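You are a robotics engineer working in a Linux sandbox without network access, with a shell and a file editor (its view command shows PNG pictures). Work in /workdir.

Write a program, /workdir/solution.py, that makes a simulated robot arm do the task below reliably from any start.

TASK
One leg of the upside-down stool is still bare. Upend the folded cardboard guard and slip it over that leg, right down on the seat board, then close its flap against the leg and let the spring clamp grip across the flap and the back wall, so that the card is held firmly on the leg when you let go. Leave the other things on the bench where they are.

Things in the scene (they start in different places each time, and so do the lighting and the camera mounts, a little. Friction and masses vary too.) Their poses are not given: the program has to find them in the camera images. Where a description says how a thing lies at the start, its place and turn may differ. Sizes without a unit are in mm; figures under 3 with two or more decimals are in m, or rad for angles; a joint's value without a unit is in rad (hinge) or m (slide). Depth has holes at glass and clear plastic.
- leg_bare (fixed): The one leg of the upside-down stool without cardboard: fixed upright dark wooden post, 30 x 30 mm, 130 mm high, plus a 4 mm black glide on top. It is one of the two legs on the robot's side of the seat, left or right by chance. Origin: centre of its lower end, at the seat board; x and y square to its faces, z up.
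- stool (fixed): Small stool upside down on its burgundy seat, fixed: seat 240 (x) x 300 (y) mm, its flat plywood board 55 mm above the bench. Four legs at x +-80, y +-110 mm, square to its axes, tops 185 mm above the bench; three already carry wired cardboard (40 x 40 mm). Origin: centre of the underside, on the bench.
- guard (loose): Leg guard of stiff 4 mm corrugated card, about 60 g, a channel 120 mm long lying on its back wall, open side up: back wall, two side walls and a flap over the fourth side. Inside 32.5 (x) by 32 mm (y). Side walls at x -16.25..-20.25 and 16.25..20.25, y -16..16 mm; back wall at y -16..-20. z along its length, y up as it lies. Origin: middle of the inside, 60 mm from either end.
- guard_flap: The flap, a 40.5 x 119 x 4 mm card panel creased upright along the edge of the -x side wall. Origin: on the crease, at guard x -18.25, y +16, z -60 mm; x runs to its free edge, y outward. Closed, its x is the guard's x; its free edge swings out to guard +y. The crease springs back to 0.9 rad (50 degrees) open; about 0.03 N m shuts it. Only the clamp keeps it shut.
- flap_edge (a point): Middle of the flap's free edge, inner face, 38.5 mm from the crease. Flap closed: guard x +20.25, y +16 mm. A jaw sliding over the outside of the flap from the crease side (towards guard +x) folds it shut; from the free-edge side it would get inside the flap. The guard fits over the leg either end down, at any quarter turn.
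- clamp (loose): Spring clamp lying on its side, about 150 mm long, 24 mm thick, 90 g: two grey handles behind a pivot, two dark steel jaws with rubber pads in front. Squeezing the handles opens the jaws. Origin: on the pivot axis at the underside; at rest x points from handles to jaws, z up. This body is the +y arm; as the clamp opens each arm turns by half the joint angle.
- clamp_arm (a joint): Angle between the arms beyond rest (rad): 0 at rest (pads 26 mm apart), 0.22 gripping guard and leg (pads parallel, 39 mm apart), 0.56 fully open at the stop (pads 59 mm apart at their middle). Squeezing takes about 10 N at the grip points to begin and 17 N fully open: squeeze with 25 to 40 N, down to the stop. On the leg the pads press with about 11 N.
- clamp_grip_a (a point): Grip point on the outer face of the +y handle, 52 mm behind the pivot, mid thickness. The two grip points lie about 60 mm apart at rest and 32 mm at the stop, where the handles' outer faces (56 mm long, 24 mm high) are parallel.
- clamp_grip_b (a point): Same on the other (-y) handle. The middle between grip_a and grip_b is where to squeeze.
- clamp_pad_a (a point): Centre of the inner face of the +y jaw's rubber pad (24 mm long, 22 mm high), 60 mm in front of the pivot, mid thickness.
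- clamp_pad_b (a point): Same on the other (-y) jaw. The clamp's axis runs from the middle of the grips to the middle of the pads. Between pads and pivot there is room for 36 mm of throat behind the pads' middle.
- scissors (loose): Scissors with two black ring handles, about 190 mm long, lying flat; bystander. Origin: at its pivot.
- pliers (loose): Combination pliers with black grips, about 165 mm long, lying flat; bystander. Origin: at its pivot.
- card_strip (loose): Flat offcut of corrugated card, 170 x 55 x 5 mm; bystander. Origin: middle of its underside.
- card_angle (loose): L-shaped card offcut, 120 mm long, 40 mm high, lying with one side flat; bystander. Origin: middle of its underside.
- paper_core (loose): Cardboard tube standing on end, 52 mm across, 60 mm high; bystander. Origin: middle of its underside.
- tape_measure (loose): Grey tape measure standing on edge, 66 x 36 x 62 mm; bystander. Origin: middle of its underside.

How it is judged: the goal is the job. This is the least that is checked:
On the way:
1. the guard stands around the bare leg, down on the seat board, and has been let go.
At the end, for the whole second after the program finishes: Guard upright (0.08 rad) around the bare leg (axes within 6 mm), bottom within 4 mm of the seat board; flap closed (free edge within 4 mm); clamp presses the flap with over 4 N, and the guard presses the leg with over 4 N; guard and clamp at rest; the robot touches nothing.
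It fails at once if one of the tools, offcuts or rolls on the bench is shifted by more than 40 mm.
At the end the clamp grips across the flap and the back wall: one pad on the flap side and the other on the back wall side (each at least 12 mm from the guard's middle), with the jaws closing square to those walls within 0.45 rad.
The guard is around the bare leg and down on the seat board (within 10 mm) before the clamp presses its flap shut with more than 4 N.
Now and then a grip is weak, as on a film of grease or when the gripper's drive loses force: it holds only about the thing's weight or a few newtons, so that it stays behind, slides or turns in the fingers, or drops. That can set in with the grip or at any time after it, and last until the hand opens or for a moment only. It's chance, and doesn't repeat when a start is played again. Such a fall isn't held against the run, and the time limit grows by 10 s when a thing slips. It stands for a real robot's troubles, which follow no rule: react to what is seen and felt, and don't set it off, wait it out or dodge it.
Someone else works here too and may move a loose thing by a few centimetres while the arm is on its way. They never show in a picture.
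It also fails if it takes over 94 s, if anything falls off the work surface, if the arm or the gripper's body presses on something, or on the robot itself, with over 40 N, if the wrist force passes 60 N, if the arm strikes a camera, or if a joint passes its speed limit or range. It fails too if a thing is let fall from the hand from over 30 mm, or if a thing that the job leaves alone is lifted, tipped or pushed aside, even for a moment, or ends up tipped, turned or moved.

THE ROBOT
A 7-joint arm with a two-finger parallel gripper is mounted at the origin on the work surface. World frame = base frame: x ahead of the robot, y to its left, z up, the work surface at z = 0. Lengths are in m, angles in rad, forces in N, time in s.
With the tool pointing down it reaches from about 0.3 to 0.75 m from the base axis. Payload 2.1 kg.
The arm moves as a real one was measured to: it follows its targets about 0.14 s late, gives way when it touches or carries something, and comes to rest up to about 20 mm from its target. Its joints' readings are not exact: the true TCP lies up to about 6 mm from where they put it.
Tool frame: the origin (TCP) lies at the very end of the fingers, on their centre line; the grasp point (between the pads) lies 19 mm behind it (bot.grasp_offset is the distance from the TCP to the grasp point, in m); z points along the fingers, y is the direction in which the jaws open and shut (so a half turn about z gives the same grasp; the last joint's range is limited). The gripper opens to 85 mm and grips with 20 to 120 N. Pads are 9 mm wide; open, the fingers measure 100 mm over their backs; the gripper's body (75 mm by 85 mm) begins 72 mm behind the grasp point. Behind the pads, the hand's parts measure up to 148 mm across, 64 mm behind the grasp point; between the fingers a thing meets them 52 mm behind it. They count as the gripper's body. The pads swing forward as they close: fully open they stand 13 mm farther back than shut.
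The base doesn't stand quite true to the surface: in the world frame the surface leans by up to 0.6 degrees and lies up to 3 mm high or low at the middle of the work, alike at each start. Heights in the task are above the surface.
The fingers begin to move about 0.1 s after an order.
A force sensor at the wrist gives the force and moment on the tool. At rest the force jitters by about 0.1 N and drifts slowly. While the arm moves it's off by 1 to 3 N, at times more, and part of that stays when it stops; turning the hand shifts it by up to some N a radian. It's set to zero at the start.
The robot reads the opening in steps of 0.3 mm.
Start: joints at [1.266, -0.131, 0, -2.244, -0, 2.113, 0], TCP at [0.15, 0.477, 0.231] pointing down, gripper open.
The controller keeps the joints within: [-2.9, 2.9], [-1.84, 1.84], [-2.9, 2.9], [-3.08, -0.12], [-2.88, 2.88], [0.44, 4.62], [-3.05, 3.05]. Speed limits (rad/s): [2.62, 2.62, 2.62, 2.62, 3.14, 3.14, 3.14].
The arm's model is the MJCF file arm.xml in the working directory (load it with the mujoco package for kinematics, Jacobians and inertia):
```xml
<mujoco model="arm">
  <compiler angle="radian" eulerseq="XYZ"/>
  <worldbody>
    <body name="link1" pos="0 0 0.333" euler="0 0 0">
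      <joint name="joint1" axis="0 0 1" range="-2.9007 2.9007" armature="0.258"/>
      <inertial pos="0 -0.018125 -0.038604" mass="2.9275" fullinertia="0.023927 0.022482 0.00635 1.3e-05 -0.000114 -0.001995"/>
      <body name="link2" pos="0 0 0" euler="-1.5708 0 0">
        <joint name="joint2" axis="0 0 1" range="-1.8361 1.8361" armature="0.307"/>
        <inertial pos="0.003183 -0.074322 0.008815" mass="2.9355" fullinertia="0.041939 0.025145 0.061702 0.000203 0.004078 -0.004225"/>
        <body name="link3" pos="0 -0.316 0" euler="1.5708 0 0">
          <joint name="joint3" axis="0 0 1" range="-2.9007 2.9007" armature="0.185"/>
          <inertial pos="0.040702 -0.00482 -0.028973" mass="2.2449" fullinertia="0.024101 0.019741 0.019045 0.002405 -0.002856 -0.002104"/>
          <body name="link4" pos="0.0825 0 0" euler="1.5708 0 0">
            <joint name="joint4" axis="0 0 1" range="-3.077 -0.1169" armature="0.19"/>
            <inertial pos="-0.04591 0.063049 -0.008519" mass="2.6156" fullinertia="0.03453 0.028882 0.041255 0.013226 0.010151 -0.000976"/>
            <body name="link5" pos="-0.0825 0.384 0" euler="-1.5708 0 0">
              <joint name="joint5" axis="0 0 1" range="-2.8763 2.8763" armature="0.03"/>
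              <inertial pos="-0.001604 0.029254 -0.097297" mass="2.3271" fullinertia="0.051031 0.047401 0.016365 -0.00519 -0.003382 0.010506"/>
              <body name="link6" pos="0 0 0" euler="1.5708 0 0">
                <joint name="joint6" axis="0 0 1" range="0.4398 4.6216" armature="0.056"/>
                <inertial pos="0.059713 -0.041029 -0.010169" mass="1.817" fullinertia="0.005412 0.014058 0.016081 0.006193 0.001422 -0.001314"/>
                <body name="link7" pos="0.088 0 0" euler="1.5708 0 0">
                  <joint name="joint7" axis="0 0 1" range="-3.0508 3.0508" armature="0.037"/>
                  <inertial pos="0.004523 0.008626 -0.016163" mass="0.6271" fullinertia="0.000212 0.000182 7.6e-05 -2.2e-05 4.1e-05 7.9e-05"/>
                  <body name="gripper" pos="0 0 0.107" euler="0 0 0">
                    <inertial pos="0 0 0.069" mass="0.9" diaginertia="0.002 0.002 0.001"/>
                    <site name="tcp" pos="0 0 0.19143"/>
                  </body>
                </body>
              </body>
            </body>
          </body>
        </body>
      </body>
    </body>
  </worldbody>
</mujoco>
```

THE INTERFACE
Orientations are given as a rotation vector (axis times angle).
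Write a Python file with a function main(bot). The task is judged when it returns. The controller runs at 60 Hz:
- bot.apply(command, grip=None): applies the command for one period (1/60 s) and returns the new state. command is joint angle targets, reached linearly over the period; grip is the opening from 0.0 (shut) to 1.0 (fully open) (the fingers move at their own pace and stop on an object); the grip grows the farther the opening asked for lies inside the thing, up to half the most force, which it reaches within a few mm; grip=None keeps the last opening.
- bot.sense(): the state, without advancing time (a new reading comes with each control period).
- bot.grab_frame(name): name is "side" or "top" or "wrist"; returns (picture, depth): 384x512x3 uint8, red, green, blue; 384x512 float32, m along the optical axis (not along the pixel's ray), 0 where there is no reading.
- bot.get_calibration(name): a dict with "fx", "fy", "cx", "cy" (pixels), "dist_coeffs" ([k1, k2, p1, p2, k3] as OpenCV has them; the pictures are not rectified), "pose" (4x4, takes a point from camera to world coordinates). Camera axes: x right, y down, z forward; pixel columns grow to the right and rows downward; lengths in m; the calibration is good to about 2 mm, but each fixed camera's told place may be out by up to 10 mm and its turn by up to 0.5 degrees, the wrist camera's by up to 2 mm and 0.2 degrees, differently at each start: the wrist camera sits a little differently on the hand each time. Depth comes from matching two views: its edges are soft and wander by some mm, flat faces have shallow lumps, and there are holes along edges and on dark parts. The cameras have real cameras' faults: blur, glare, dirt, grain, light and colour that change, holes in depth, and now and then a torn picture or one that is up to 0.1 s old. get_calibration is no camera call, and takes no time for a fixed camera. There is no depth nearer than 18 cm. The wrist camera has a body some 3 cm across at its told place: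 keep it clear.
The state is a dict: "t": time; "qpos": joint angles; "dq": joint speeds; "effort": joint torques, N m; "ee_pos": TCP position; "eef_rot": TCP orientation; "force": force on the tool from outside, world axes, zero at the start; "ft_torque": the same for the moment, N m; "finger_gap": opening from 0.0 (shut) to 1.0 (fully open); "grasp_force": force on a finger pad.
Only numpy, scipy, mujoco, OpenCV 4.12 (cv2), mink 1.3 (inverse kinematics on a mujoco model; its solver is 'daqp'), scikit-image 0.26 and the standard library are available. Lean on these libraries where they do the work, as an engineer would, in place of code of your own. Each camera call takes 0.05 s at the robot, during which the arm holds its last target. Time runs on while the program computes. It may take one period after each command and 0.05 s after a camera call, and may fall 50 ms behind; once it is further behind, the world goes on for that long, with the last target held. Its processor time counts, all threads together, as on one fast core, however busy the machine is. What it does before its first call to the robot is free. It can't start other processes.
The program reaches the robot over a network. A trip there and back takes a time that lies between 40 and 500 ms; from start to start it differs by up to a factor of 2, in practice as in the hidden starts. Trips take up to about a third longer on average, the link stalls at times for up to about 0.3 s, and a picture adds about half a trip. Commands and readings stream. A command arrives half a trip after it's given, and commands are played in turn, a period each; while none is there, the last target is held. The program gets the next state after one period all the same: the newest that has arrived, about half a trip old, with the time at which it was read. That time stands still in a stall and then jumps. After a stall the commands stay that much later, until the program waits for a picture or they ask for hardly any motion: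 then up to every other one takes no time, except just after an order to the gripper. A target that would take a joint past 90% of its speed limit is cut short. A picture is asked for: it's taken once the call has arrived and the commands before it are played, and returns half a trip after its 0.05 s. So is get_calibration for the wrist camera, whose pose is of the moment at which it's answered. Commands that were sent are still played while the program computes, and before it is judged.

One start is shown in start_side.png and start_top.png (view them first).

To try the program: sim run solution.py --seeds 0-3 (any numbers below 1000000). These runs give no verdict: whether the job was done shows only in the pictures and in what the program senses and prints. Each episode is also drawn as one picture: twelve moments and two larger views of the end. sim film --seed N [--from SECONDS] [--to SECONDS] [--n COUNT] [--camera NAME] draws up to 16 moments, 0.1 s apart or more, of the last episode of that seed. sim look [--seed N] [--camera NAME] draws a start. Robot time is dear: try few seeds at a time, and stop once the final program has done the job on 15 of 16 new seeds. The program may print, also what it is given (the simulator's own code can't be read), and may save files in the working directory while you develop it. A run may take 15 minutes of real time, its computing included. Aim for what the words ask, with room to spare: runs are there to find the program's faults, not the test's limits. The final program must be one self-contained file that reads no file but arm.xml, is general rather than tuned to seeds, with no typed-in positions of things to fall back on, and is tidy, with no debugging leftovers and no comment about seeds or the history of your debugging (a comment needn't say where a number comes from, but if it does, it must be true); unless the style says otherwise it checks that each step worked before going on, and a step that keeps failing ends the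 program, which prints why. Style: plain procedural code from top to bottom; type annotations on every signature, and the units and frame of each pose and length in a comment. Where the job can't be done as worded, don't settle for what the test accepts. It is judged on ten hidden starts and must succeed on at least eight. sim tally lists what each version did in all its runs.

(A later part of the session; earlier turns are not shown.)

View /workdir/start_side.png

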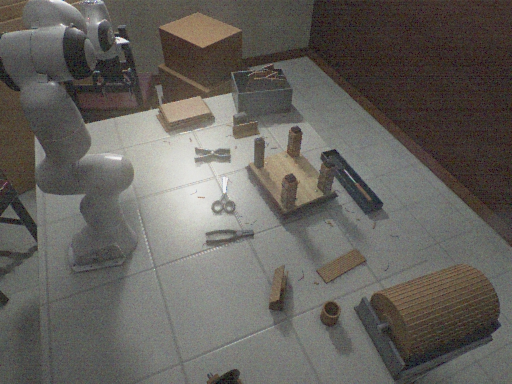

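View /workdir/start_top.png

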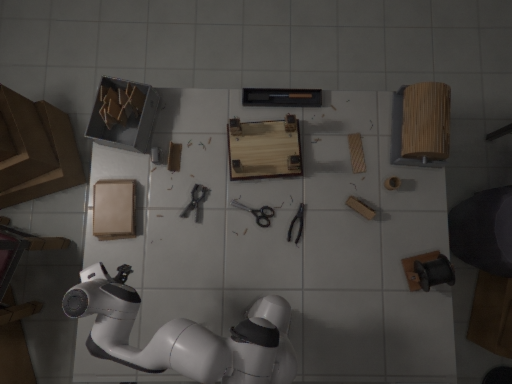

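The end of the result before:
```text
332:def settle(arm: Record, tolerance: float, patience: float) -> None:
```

```bash
cd /workdir; sim run solution.py --seeds 100-103
```

```text
seed 100: ran (39.87 s, 2.03 s of it while the program computed)
  peaks (forces smoothed over 0.04 s; joint_speed as a share of its limit): {'wrist_N': 7.55, 'joint_speed': 0.6}
  printed:
     11.7 s  holding the guard
     21.9 s  the guard stands on the board, around the leg
     38.5 s  the clamp holds the flap shut on the leg
seed 101: ran (44.34 s, 2.15 s of it while the program computed)
  peaks (forces smoothed over 0.04 s; joint_speed as a share of its limit): {'wrist_N': 5.55, 'joint_speed': 0.7}
  printed:
     12.1 s  holding the guard
     22.6 s  the guard stands on the board, around the leg
     43.0 s  the clamp holds the flap shut on the leg
seed 102: ran (44.48 s, 2.55 s of it while the program computed)
  peaks (forces smoothed over 0.04 s; joint_speed as a share of its limit): {'wrist_N': 8.02, 'joint_speed': 0.6}; upsets: ['guard was moved 26 mm at 7.1 s']
  printed:
     13.7 s  holding the guard
     24.3 s  the guard stands on the board, around the leg
     43.1 s  the clamp holds the flap shut on the leg
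seed 103: ran (46.64 s, 2.12 s of it while the program computed)
  peaks (forces smoothed over 0.04 s; joint_speed as a share of its limit): {'wrist_N': 6.18, 'joint_speed': 0.69}; upsets: ['guard was moved 18 mm at 6.3 s']
  printed:
     12.5 s  holding the guard
     23.7 s  the guard stands on the board, around the leg
     45.2 s  the clamp holds the flap shut on the leg
seed 100 drawn, picture: /workdir/pics/film_42_100.png
seed 101 drawn, picture: /workdir/pics/film_42_101.png
seed 102 drawn, picture: /workdir/pics/film_42_102.png
seed 103 drawn, picture: /workdir/pics/film_42_103.png
4 run
```

View /workdir/pics/film_42_100.png

View /workdir/pics/film_42_101.png

View /workdir/pics/film_42_102.png

View /workdir/pics/film_42_103.png

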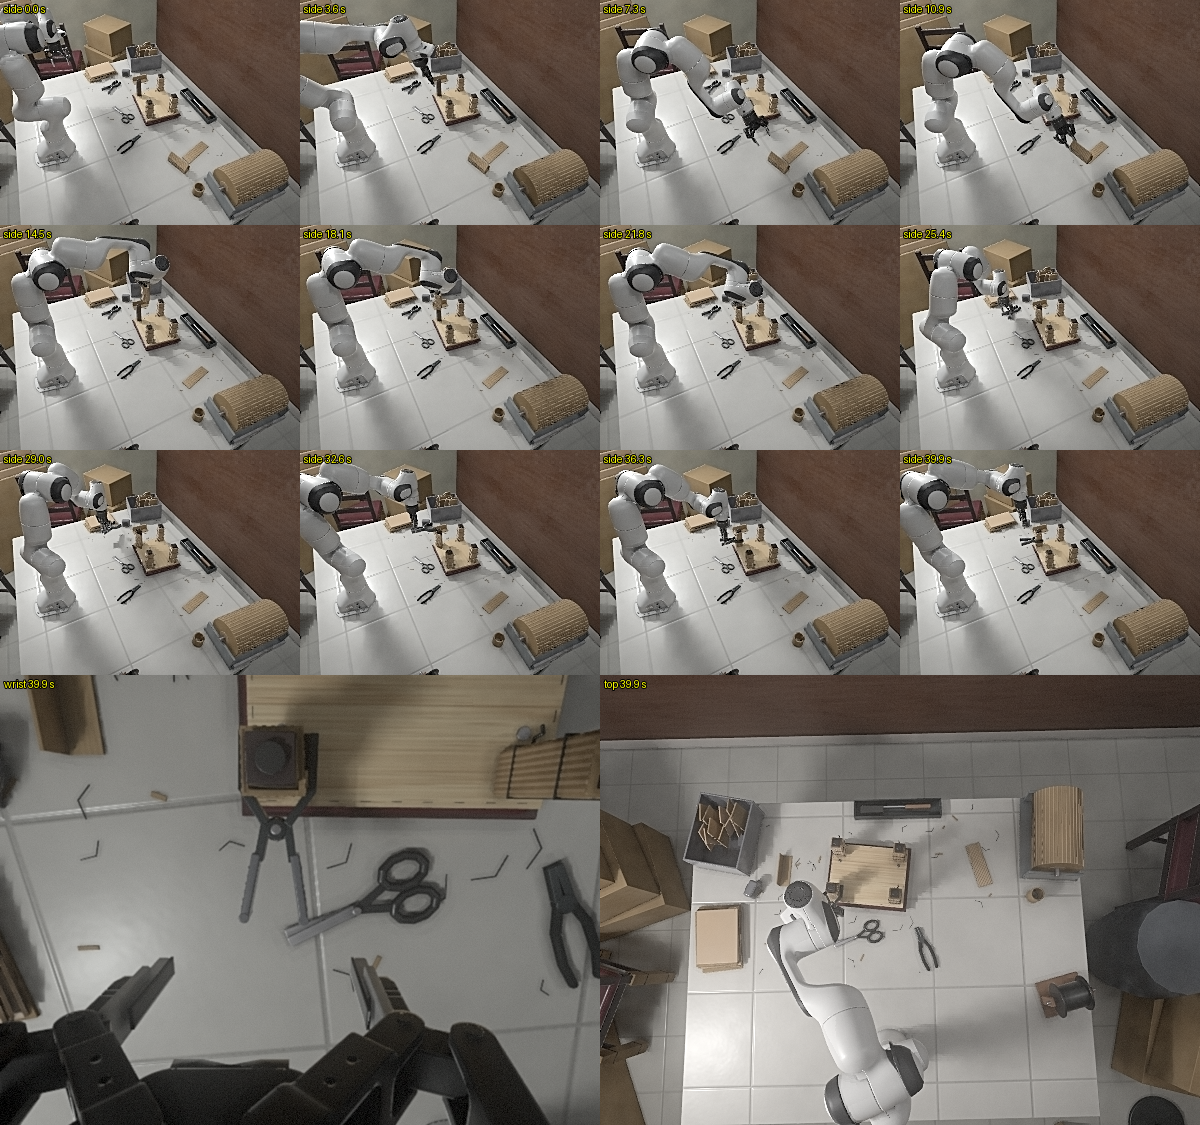

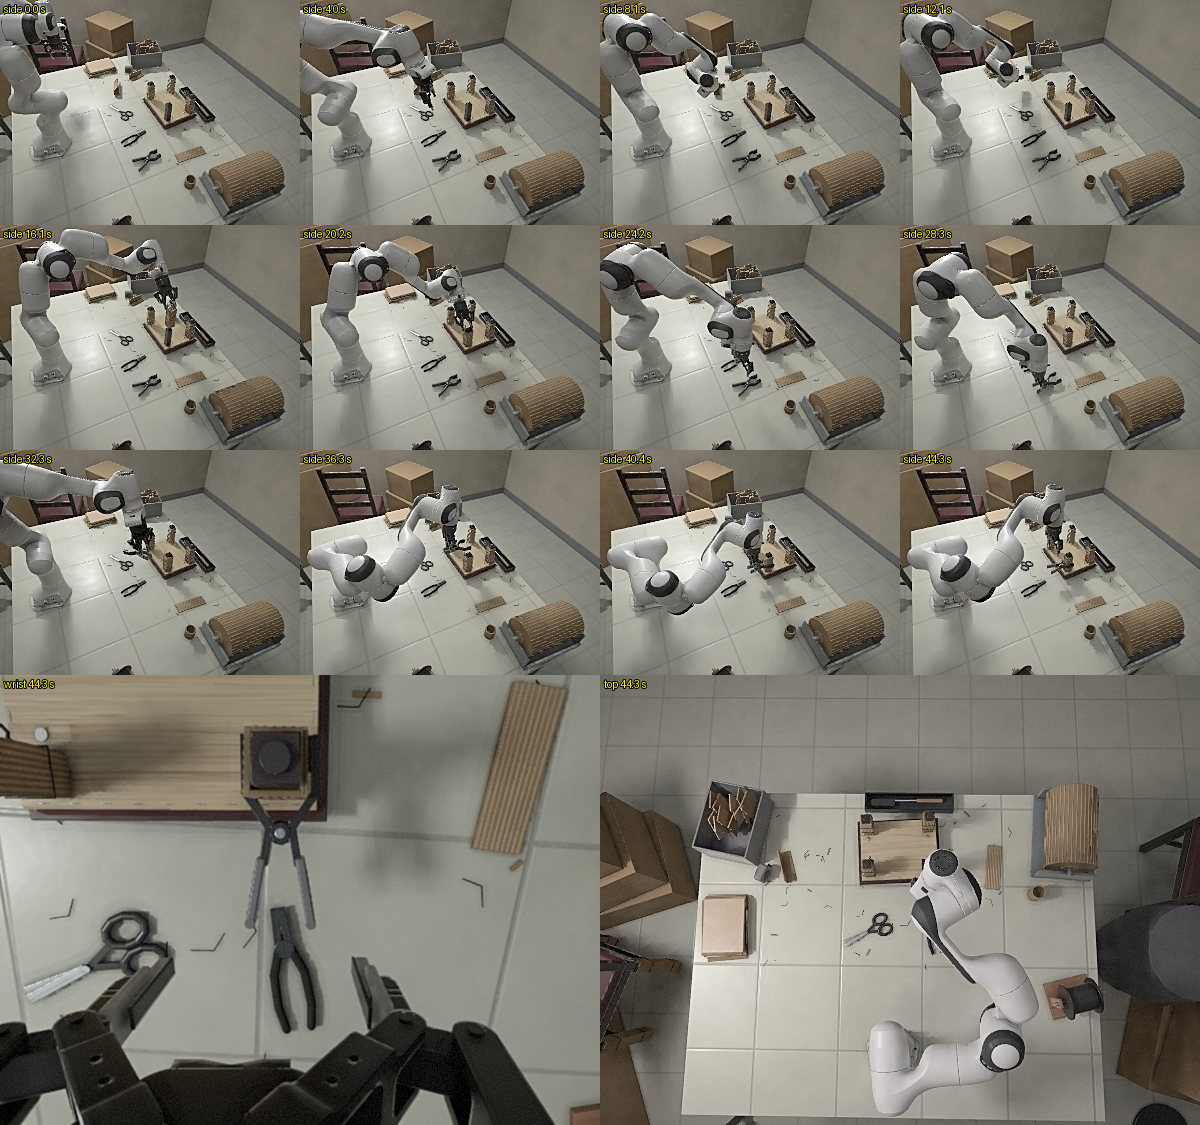

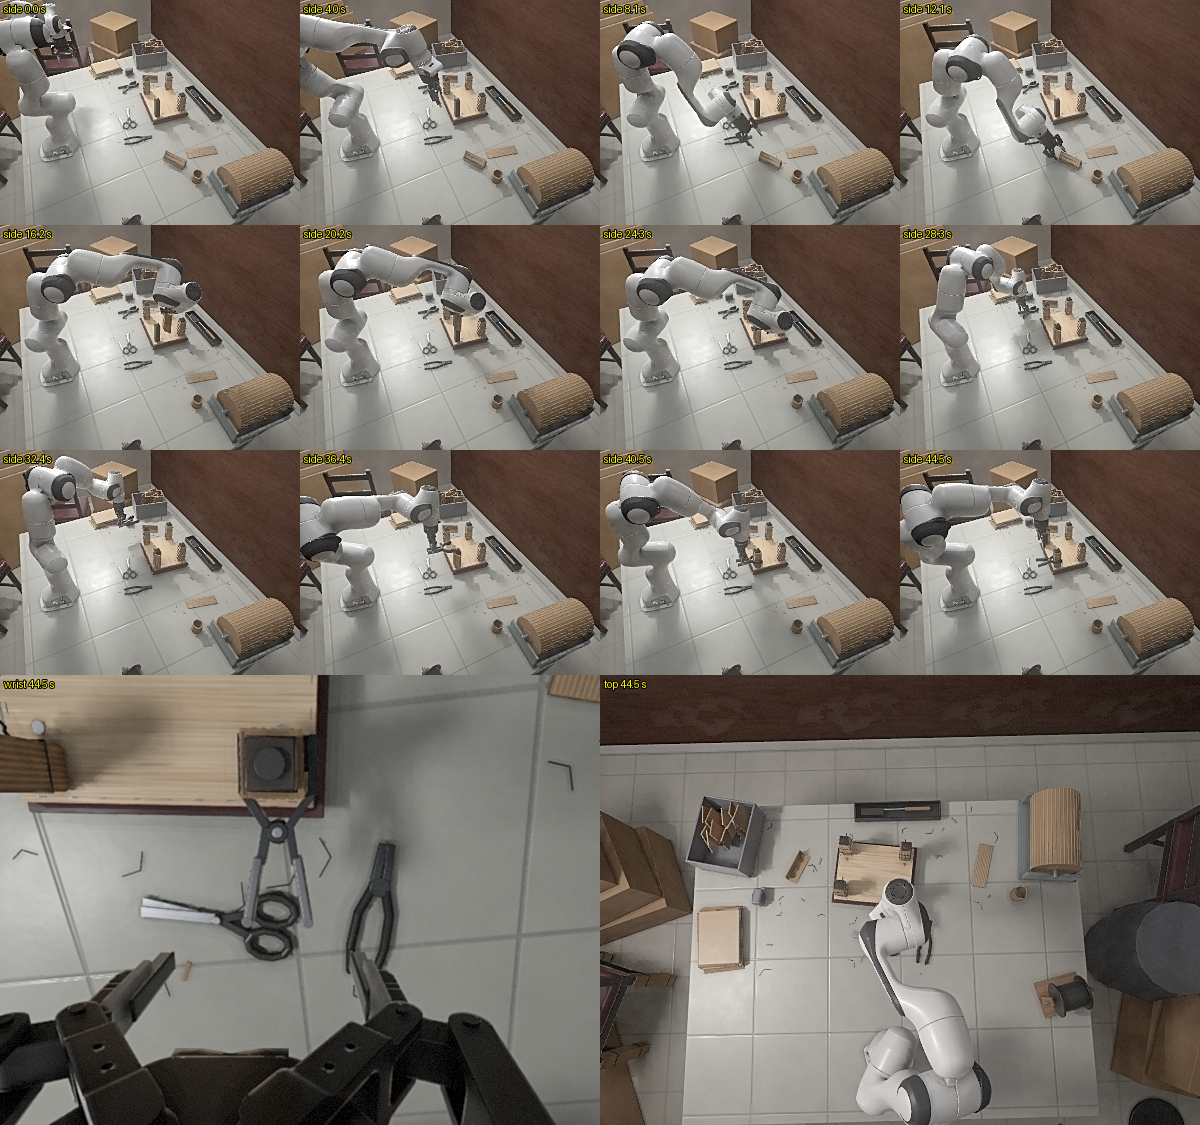

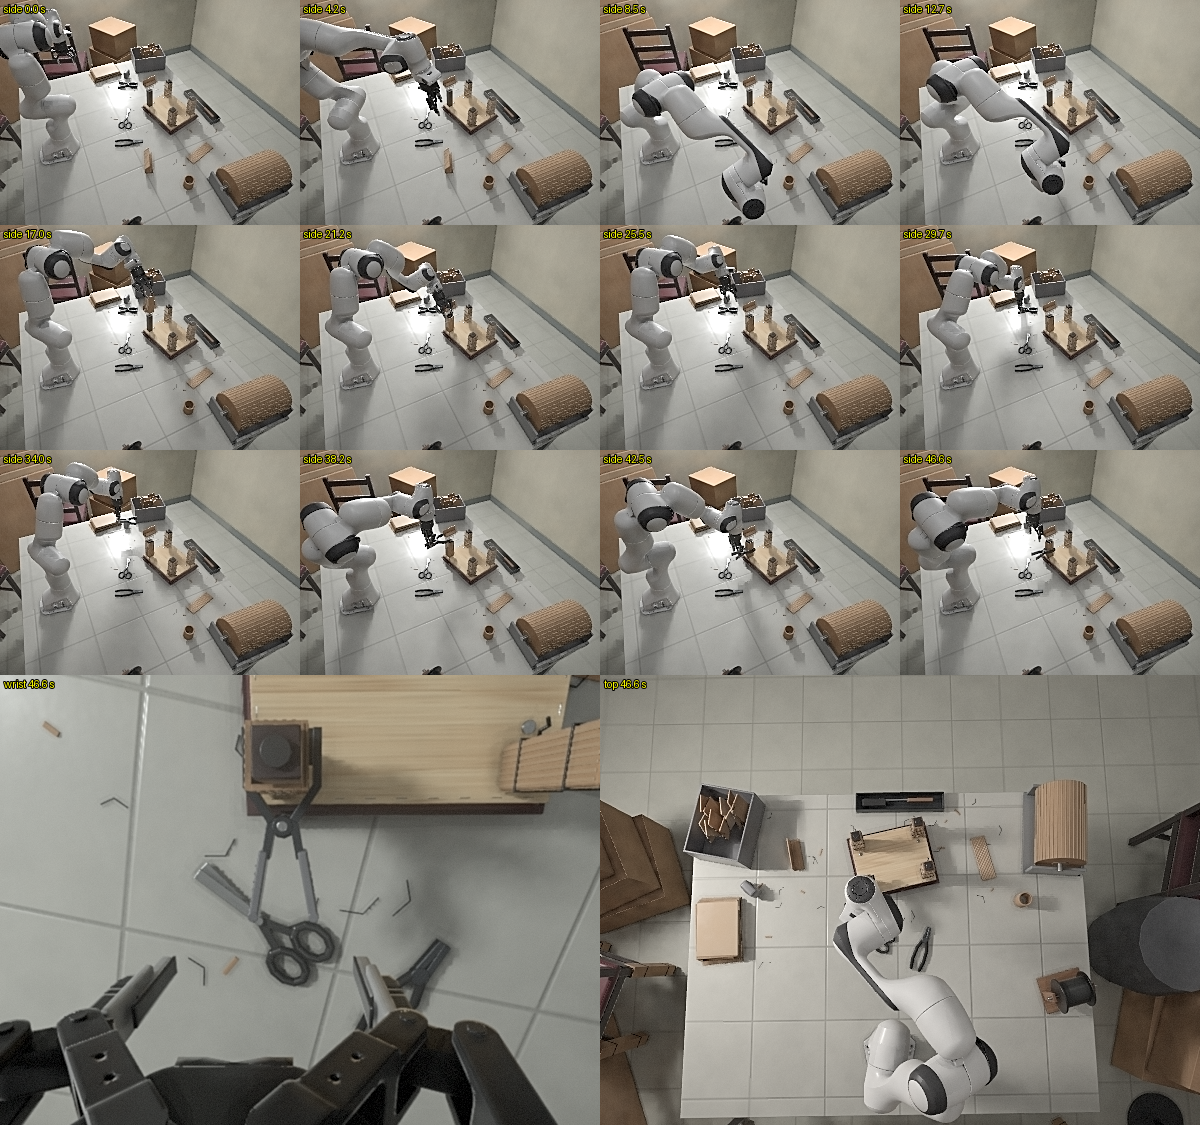

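```bash
cd /workdir; sim run solution.py --seeds 104-107
```

```text
seed 104: ran (48.36 s, 2.37 s of it while the program computed)
  peaks (forces smoothed over 0.04 s; joint_speed as a share of its limit): {'wrist_N': 6.54, 'joint_speed': 0.69}
  printed:
     14.2 s  holding the guard
     25.2 s  the guard stands on the board, around the leg
     46.9 s  the clamp holds the flap shut on the leg
seed 105: ran (49.33 s, 2.63 s of it while the program computed)
  peaks (forces smoothed over 0.04 s; joint_speed as a share of its limit): {'wrist_N': 8.19, 'joint_speed': 0.6}; upsets: ['guard was moved 29 mm at 7.4 s']
  printed:
     14.4 s  holding the guard
     29.8 s  the guard stands on the board, around the leg
     47.9 s  the clamp holds the flap shut on the leg
seed 106: ran (44.56 s, 2.61 s of it while the program computed)
  peaks (forces smoothed over 0.04 s; joint_speed as a share of its limit): {'wrist_N': 5.98, 'joint_speed': 0.6}
  printed:
     12.9 s  holding the guard
     23.5 s  the guard stands on the board, around the leg
     43.1 s  the clamp holds the flap shut on the leg
seed 107: ran (42.67 s, 3.27 s of it while the program computed)
  peaks (forces smoothed over 0.04 s; joint_speed as a share of its limit): {'wrist_N': 4.67, 'joint_speed': 0.69}
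  printed:
     12.5 s  holding the guard
     22.6 s  the guard stands on the board, around the leg
     41.2 s  the clamp holds the flap shut on the leg
seed 104 drawn, picture: /workdir/pics/film_46_104.png
seed 105 drawn, picture: /workdir/pics/film_46_105.png
seed 106 drawn, picture: /workdir/pics/film_46_106.png
seed 107 drawn, picture: /workdir/pics/film_46_107.png
4 run
```

```bash
cd /workdir; cat > dev/ends.py <<'E'
import sys,cv2,glob,numpy as np
ims=[]
for s in sys.argv[1:]:
    f=sorted(glob.glob(f'/workdir/pics/film_*_{s}.png'))[-1]; im=cv2.imread(f)
    a=im[675:1125,0:600].copy(); b=cv2.resize(im[450:675,900:1200],(600,450))
    cv2.putText(a,s,(500,40),0,1,(0,255,255),2); ims.append(np.hstack([a,b]))
while len(ims)%2: ims.append(ims[0]*0)
m=np.vstack([np.hstack(ims[i:i+2]) for i in range(0,len(ims),2)])
cv2.imwrite('/workdir/pics/m.png',cv2.resize(m,None,fx=.8,fy=.8,interpolation=cv2.INTER_AREA))
E
python dev/ends.py 104 105 106 107
```

View /workdir/pics/m.png

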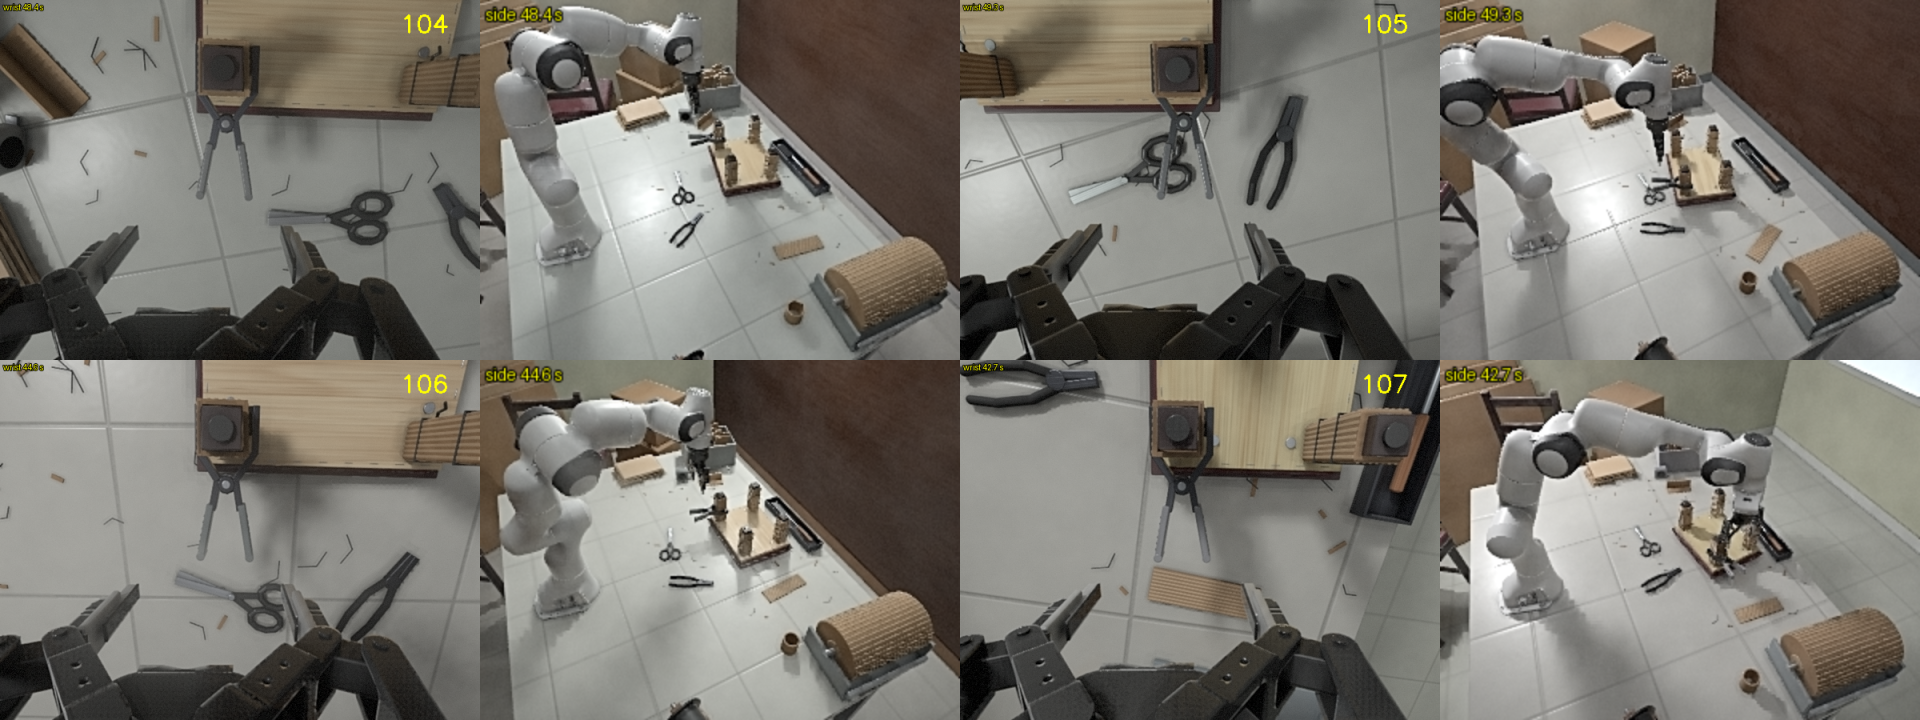

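```bash
cd /workdir; sim run solution.py --seeds 108-111; python dev/ends.py 108 109 110 111
```

View /workdir/pics/m.png

```text
seed 108: ran (45.99 s, 3.18 s of it while the program computed)
  peaks (forces smoothed over 0.04 s; joint_speed as a share of its limit): {'wrist_N': 7.4, 'joint_speed': 0.7}; upsets: ['guard was moved 27 mm at 7.5 s']
  printed:
     13.3 s  holding the guard
     23.9 s  the guard stands on the board, around the leg
     44.6 s  the clamp holds the flap shut on the leg
seed 109: ran (48.23 s, 2.43 s of it while the program computed)
  peaks (forces smoothed over 0.04 s; joint_speed as a share of its limit): {'wrist_N': 7.2, 'joint_speed': 0.7}
  printed:
     14.2 s  holding the guard
     24.7 s  the guard stands on the board, around the leg
     46.8 s  the clamp holds the flap shut on the leg
seed 110: ran (41.18 s, 3.08 s of it while the program computed)
  peaks (forces smoothed over 0.04 s; joint_speed as a share of its limit): {'wrist_N': 7.42, 'joint_speed': 0.47}
  printed:
     12.0 s  holding the guard
     22.9 s  the guard stands on the board, around the leg
     39.8 s  the clamp holds the flap shut on the leg
seed 111: ran (47.44 s, 2.8 s of it while the program computed)
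  peaks (forces smoothed over 0.04 s; joint_speed as a share of its limit): {'wrist_N': 7.07, 'joint_speed': 0.6}
  printed:
     13.2 s  holding the guard
     26.4 s  the guard stands on the board, around the leg
     46.0 s  the clamp holds the flap shut on the leg
seed 108 drawn, picture: /workdir/pics/film_50_108.png
seed 109 drawn, picture: /workdir/pics/film_50_109.png
seed 110 drawn, picture: /workdir/pics/film_50_110.png
seed 111 drawn, picture: /workdir/pics/film_50_111.png
4 run
```

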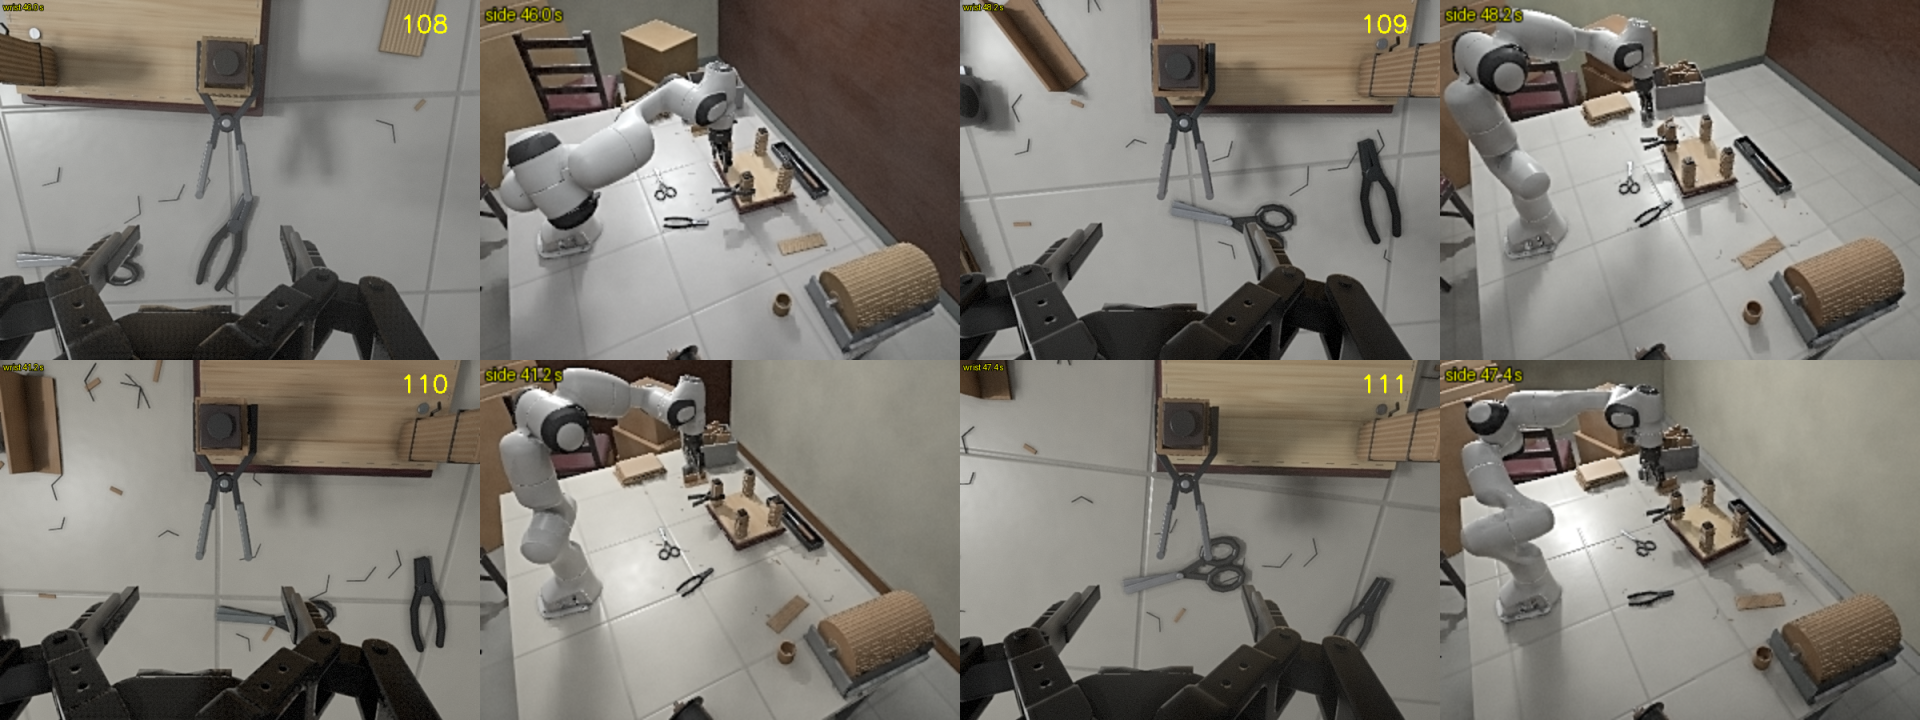

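```bash
cd /workdir; sim run solution.py --seeds 112-115; python dev/ends.py 112 113 114 115; sim tally | tail -4
```

View /workdir/pics/m.png

```text
seed 112: ran (48.63 s, 3.57 s of it while the program computed)
  peaks (forces smoothed over 0.04 s; joint_speed as a share of its limit): {'wrist_N': 8.64, 'joint_speed': 0.69}
  printed:
     16.5 s  holding the guard
     26.9 s  the guard stands on the board, around the leg
     47.2 s  the clamp holds the flap shut on the leg
seed 113: ran (45.17 s, 3.89 s of it while the program computed)
  peaks (forces smoothed over 0.04 s; joint_speed as a share of its limit): {'wrist_N': 4.17, 'joint_speed': 0.6}
  printed:
     13.2 s  holding the guard
     24.1 s  the guard stands on the board, around the leg
     43.7 s  the clamp holds the flap shut on the leg
seed 114: ran (46.53 s, 4.05 s of it while the program computed)
  peaks (forces smoothed over 0.04 s; joint_speed as a share of its limit): {'wrist_N': 7.69, 'joint_speed': 0.59}
  printed:
     13.9 s  holding the guard
     23.8 s  the guard stands on the board, around the leg
     45.1 s  the clamp holds the flap shut on the leg
seed 115: ran (53.3 s, 4.41 s of it while the program computed)
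  peaks (forces smoothed over 0.04 s; joint_speed as a share of its limit): {'wrist_N': 5.97, 'joint_speed': 0.69}
  printed:
     14.5 s  holding the guard
     30.6 s  the guard stands on the board, around the leg
     51.9 s  the clamp holds the flap shut on the leg
seed 112 drawn, picture: /workdir/pics/film_54_112.png
seed 113 drawn, picture: /workdir/pics/film_54_113.png
seed 114 drawn, picture: /workdir/pics/film_54_114.png
seed 115 drawn, picture: /workdir/pics/film_54_115.png
4 run
version 16, dev/run.py: 2 runs, on seeds 24-25; peak wrist force 4 N, highest fall 93 mm, largest shift of a thing to be left alone 0 mm
version 17, dev/run.py: 1 runs, on seeds 22; peak wrist force 5 N, highest fall 0 mm, largest shift of a thing to be left alone 0 mm
version 18, dev/run.py: 2 runs, on seeds 24-25; peak wrist force 6 N, highest fall 91 mm, largest shift of a thing to be left alone 0 mm
version 19, solution.py as it stands: 16 runs, on seeds 100-115; peak wrist force 9 N, highest fall 0 mm, largest shift of a thing to be left alone 0 mm
```

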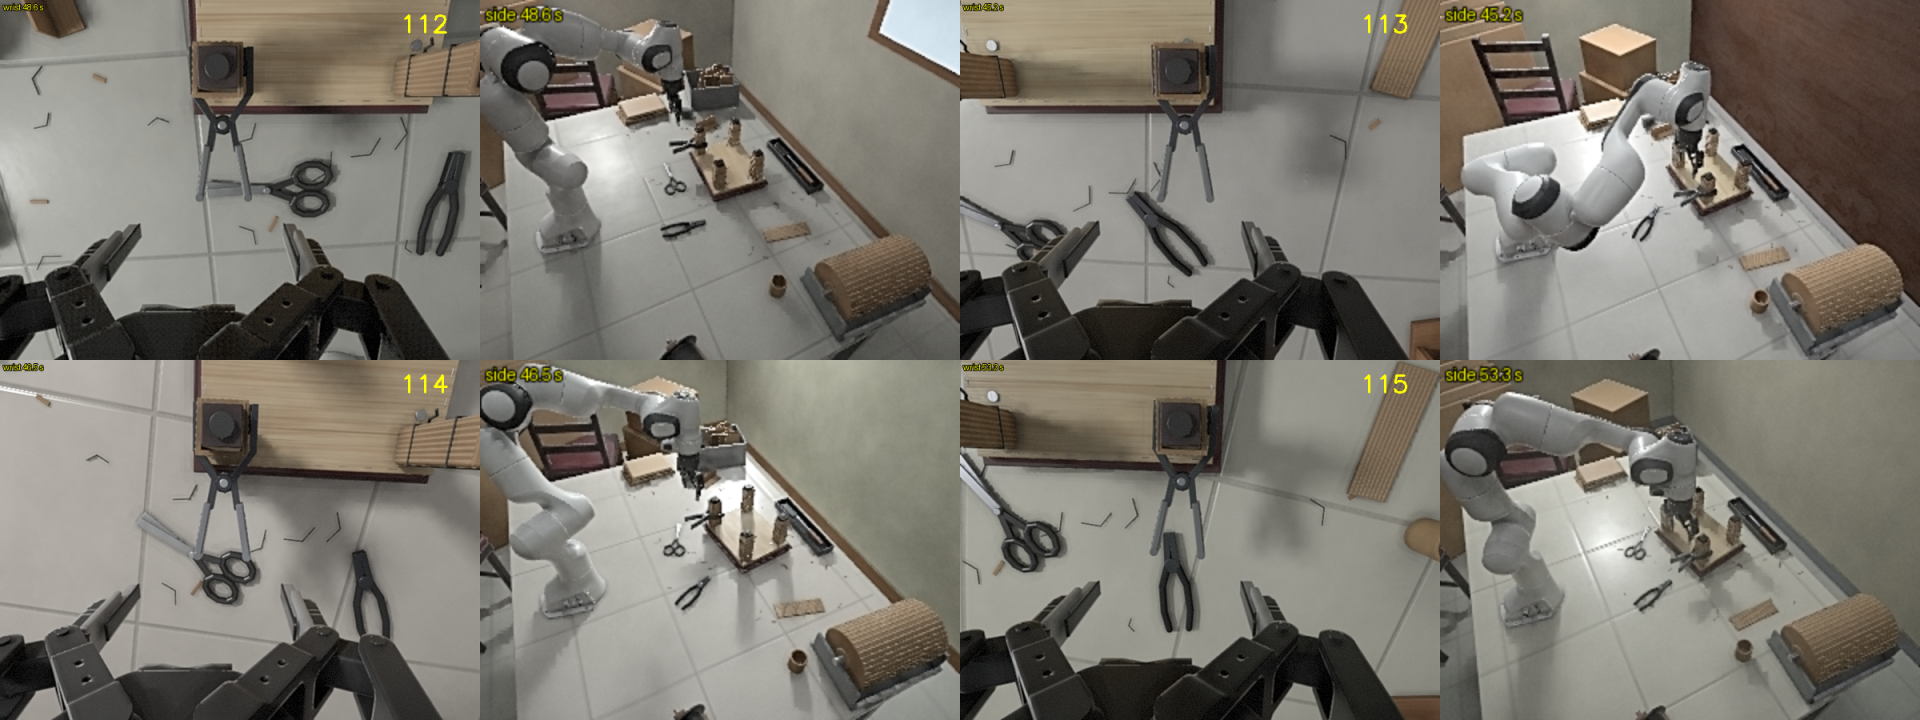

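```bash
cd /workdir; sim film --seed 105 --from 17 --to 28 --n 16 --camera wrist; sim film --seed 115 --from 17 --to 29 --n 16 --camera wrist; sim film --seed 111 --from 15 --to 25 --n 16 --camera wrist; grep -n "open(\|np.load\|pickle" solution.py
```

```text
picture: /workdir/pics/part_1_105.png
picture: /workdir/pics/part_2_115.png
picture: /workdir/pics/part_3_111.png
1342:def clamp_is_open(arm: Record) -> bool:
1351:        measured = measure_held_clamp(view, held, tips) if clamp_is_open(arm) else None
1470:        if not clamp_is_open(arm):
```

View /workdir/pics/part_1_105.png

View /workdir/pics/part_2_115.png

View /workdir/pics/part_3_111.png

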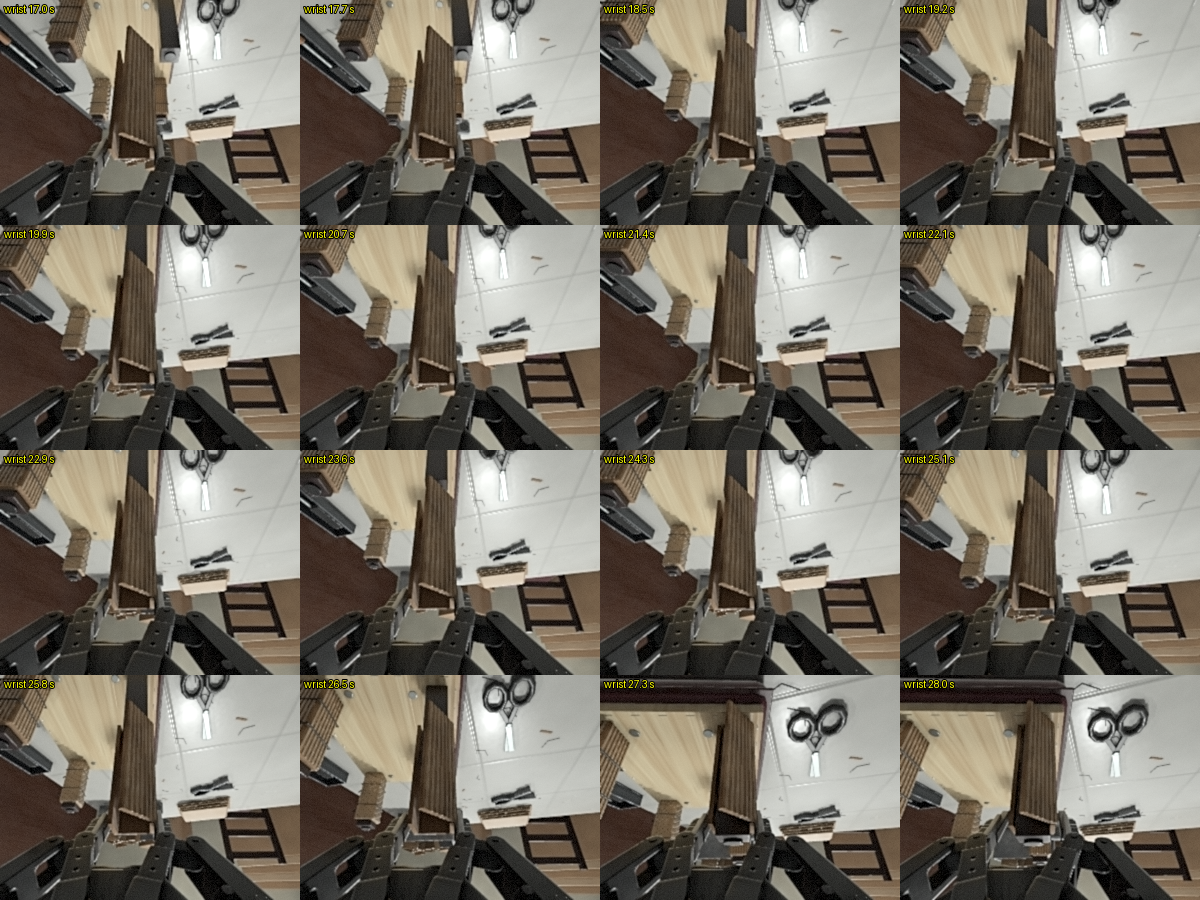

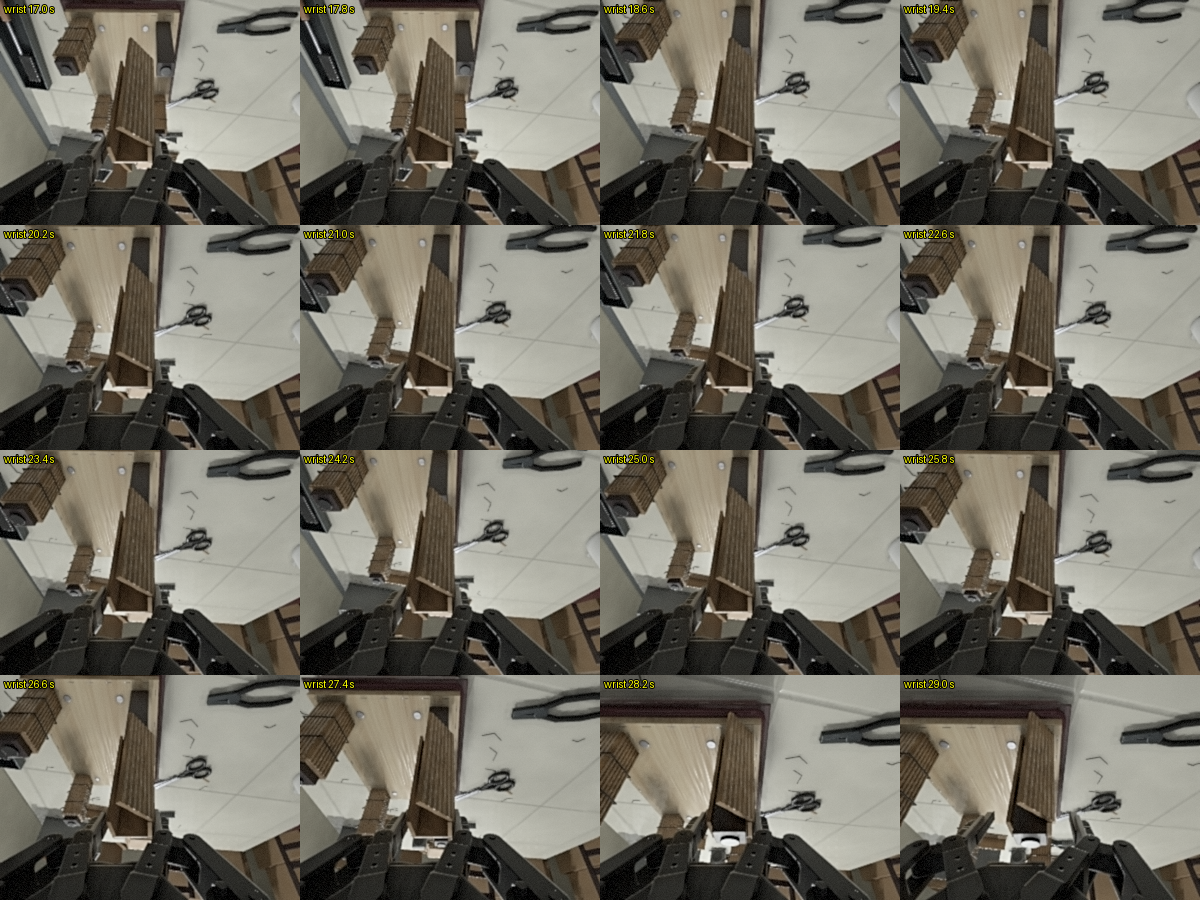

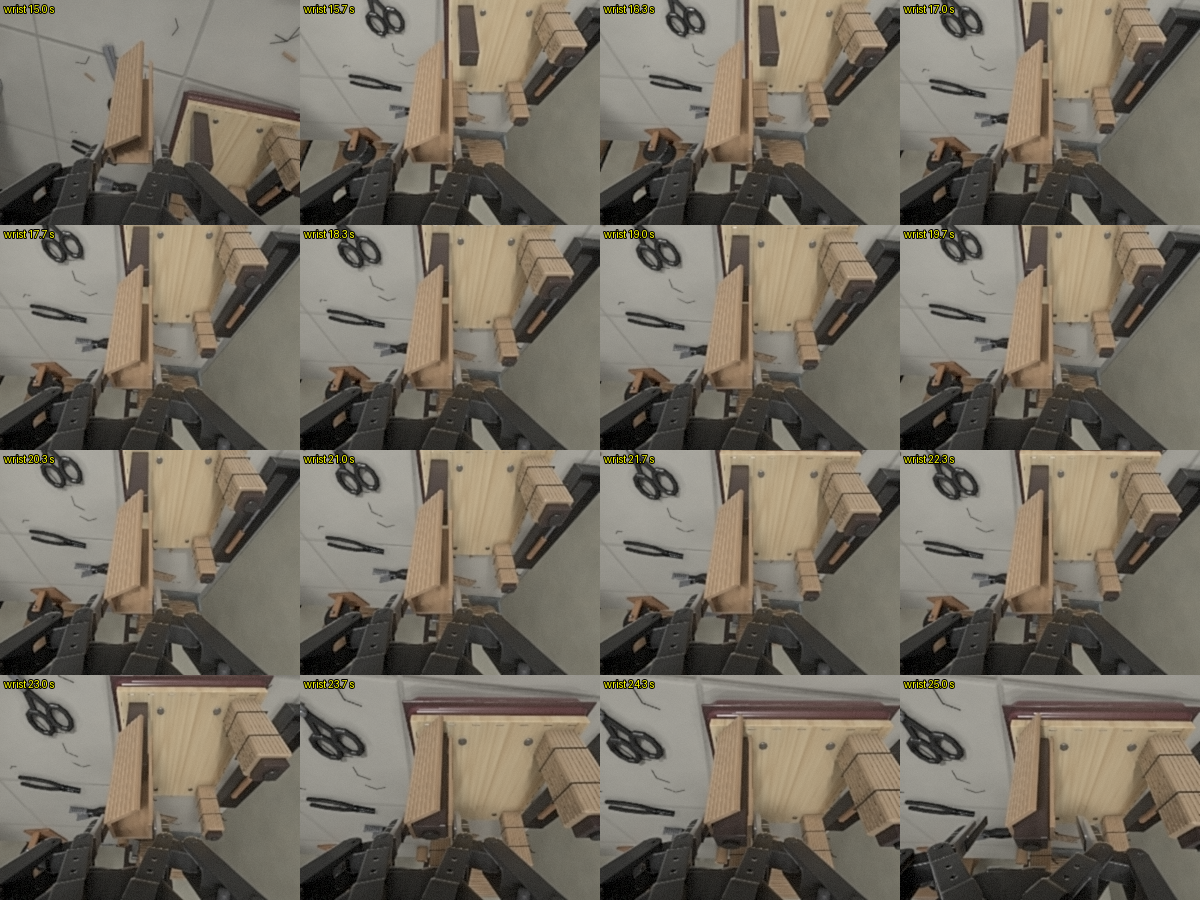

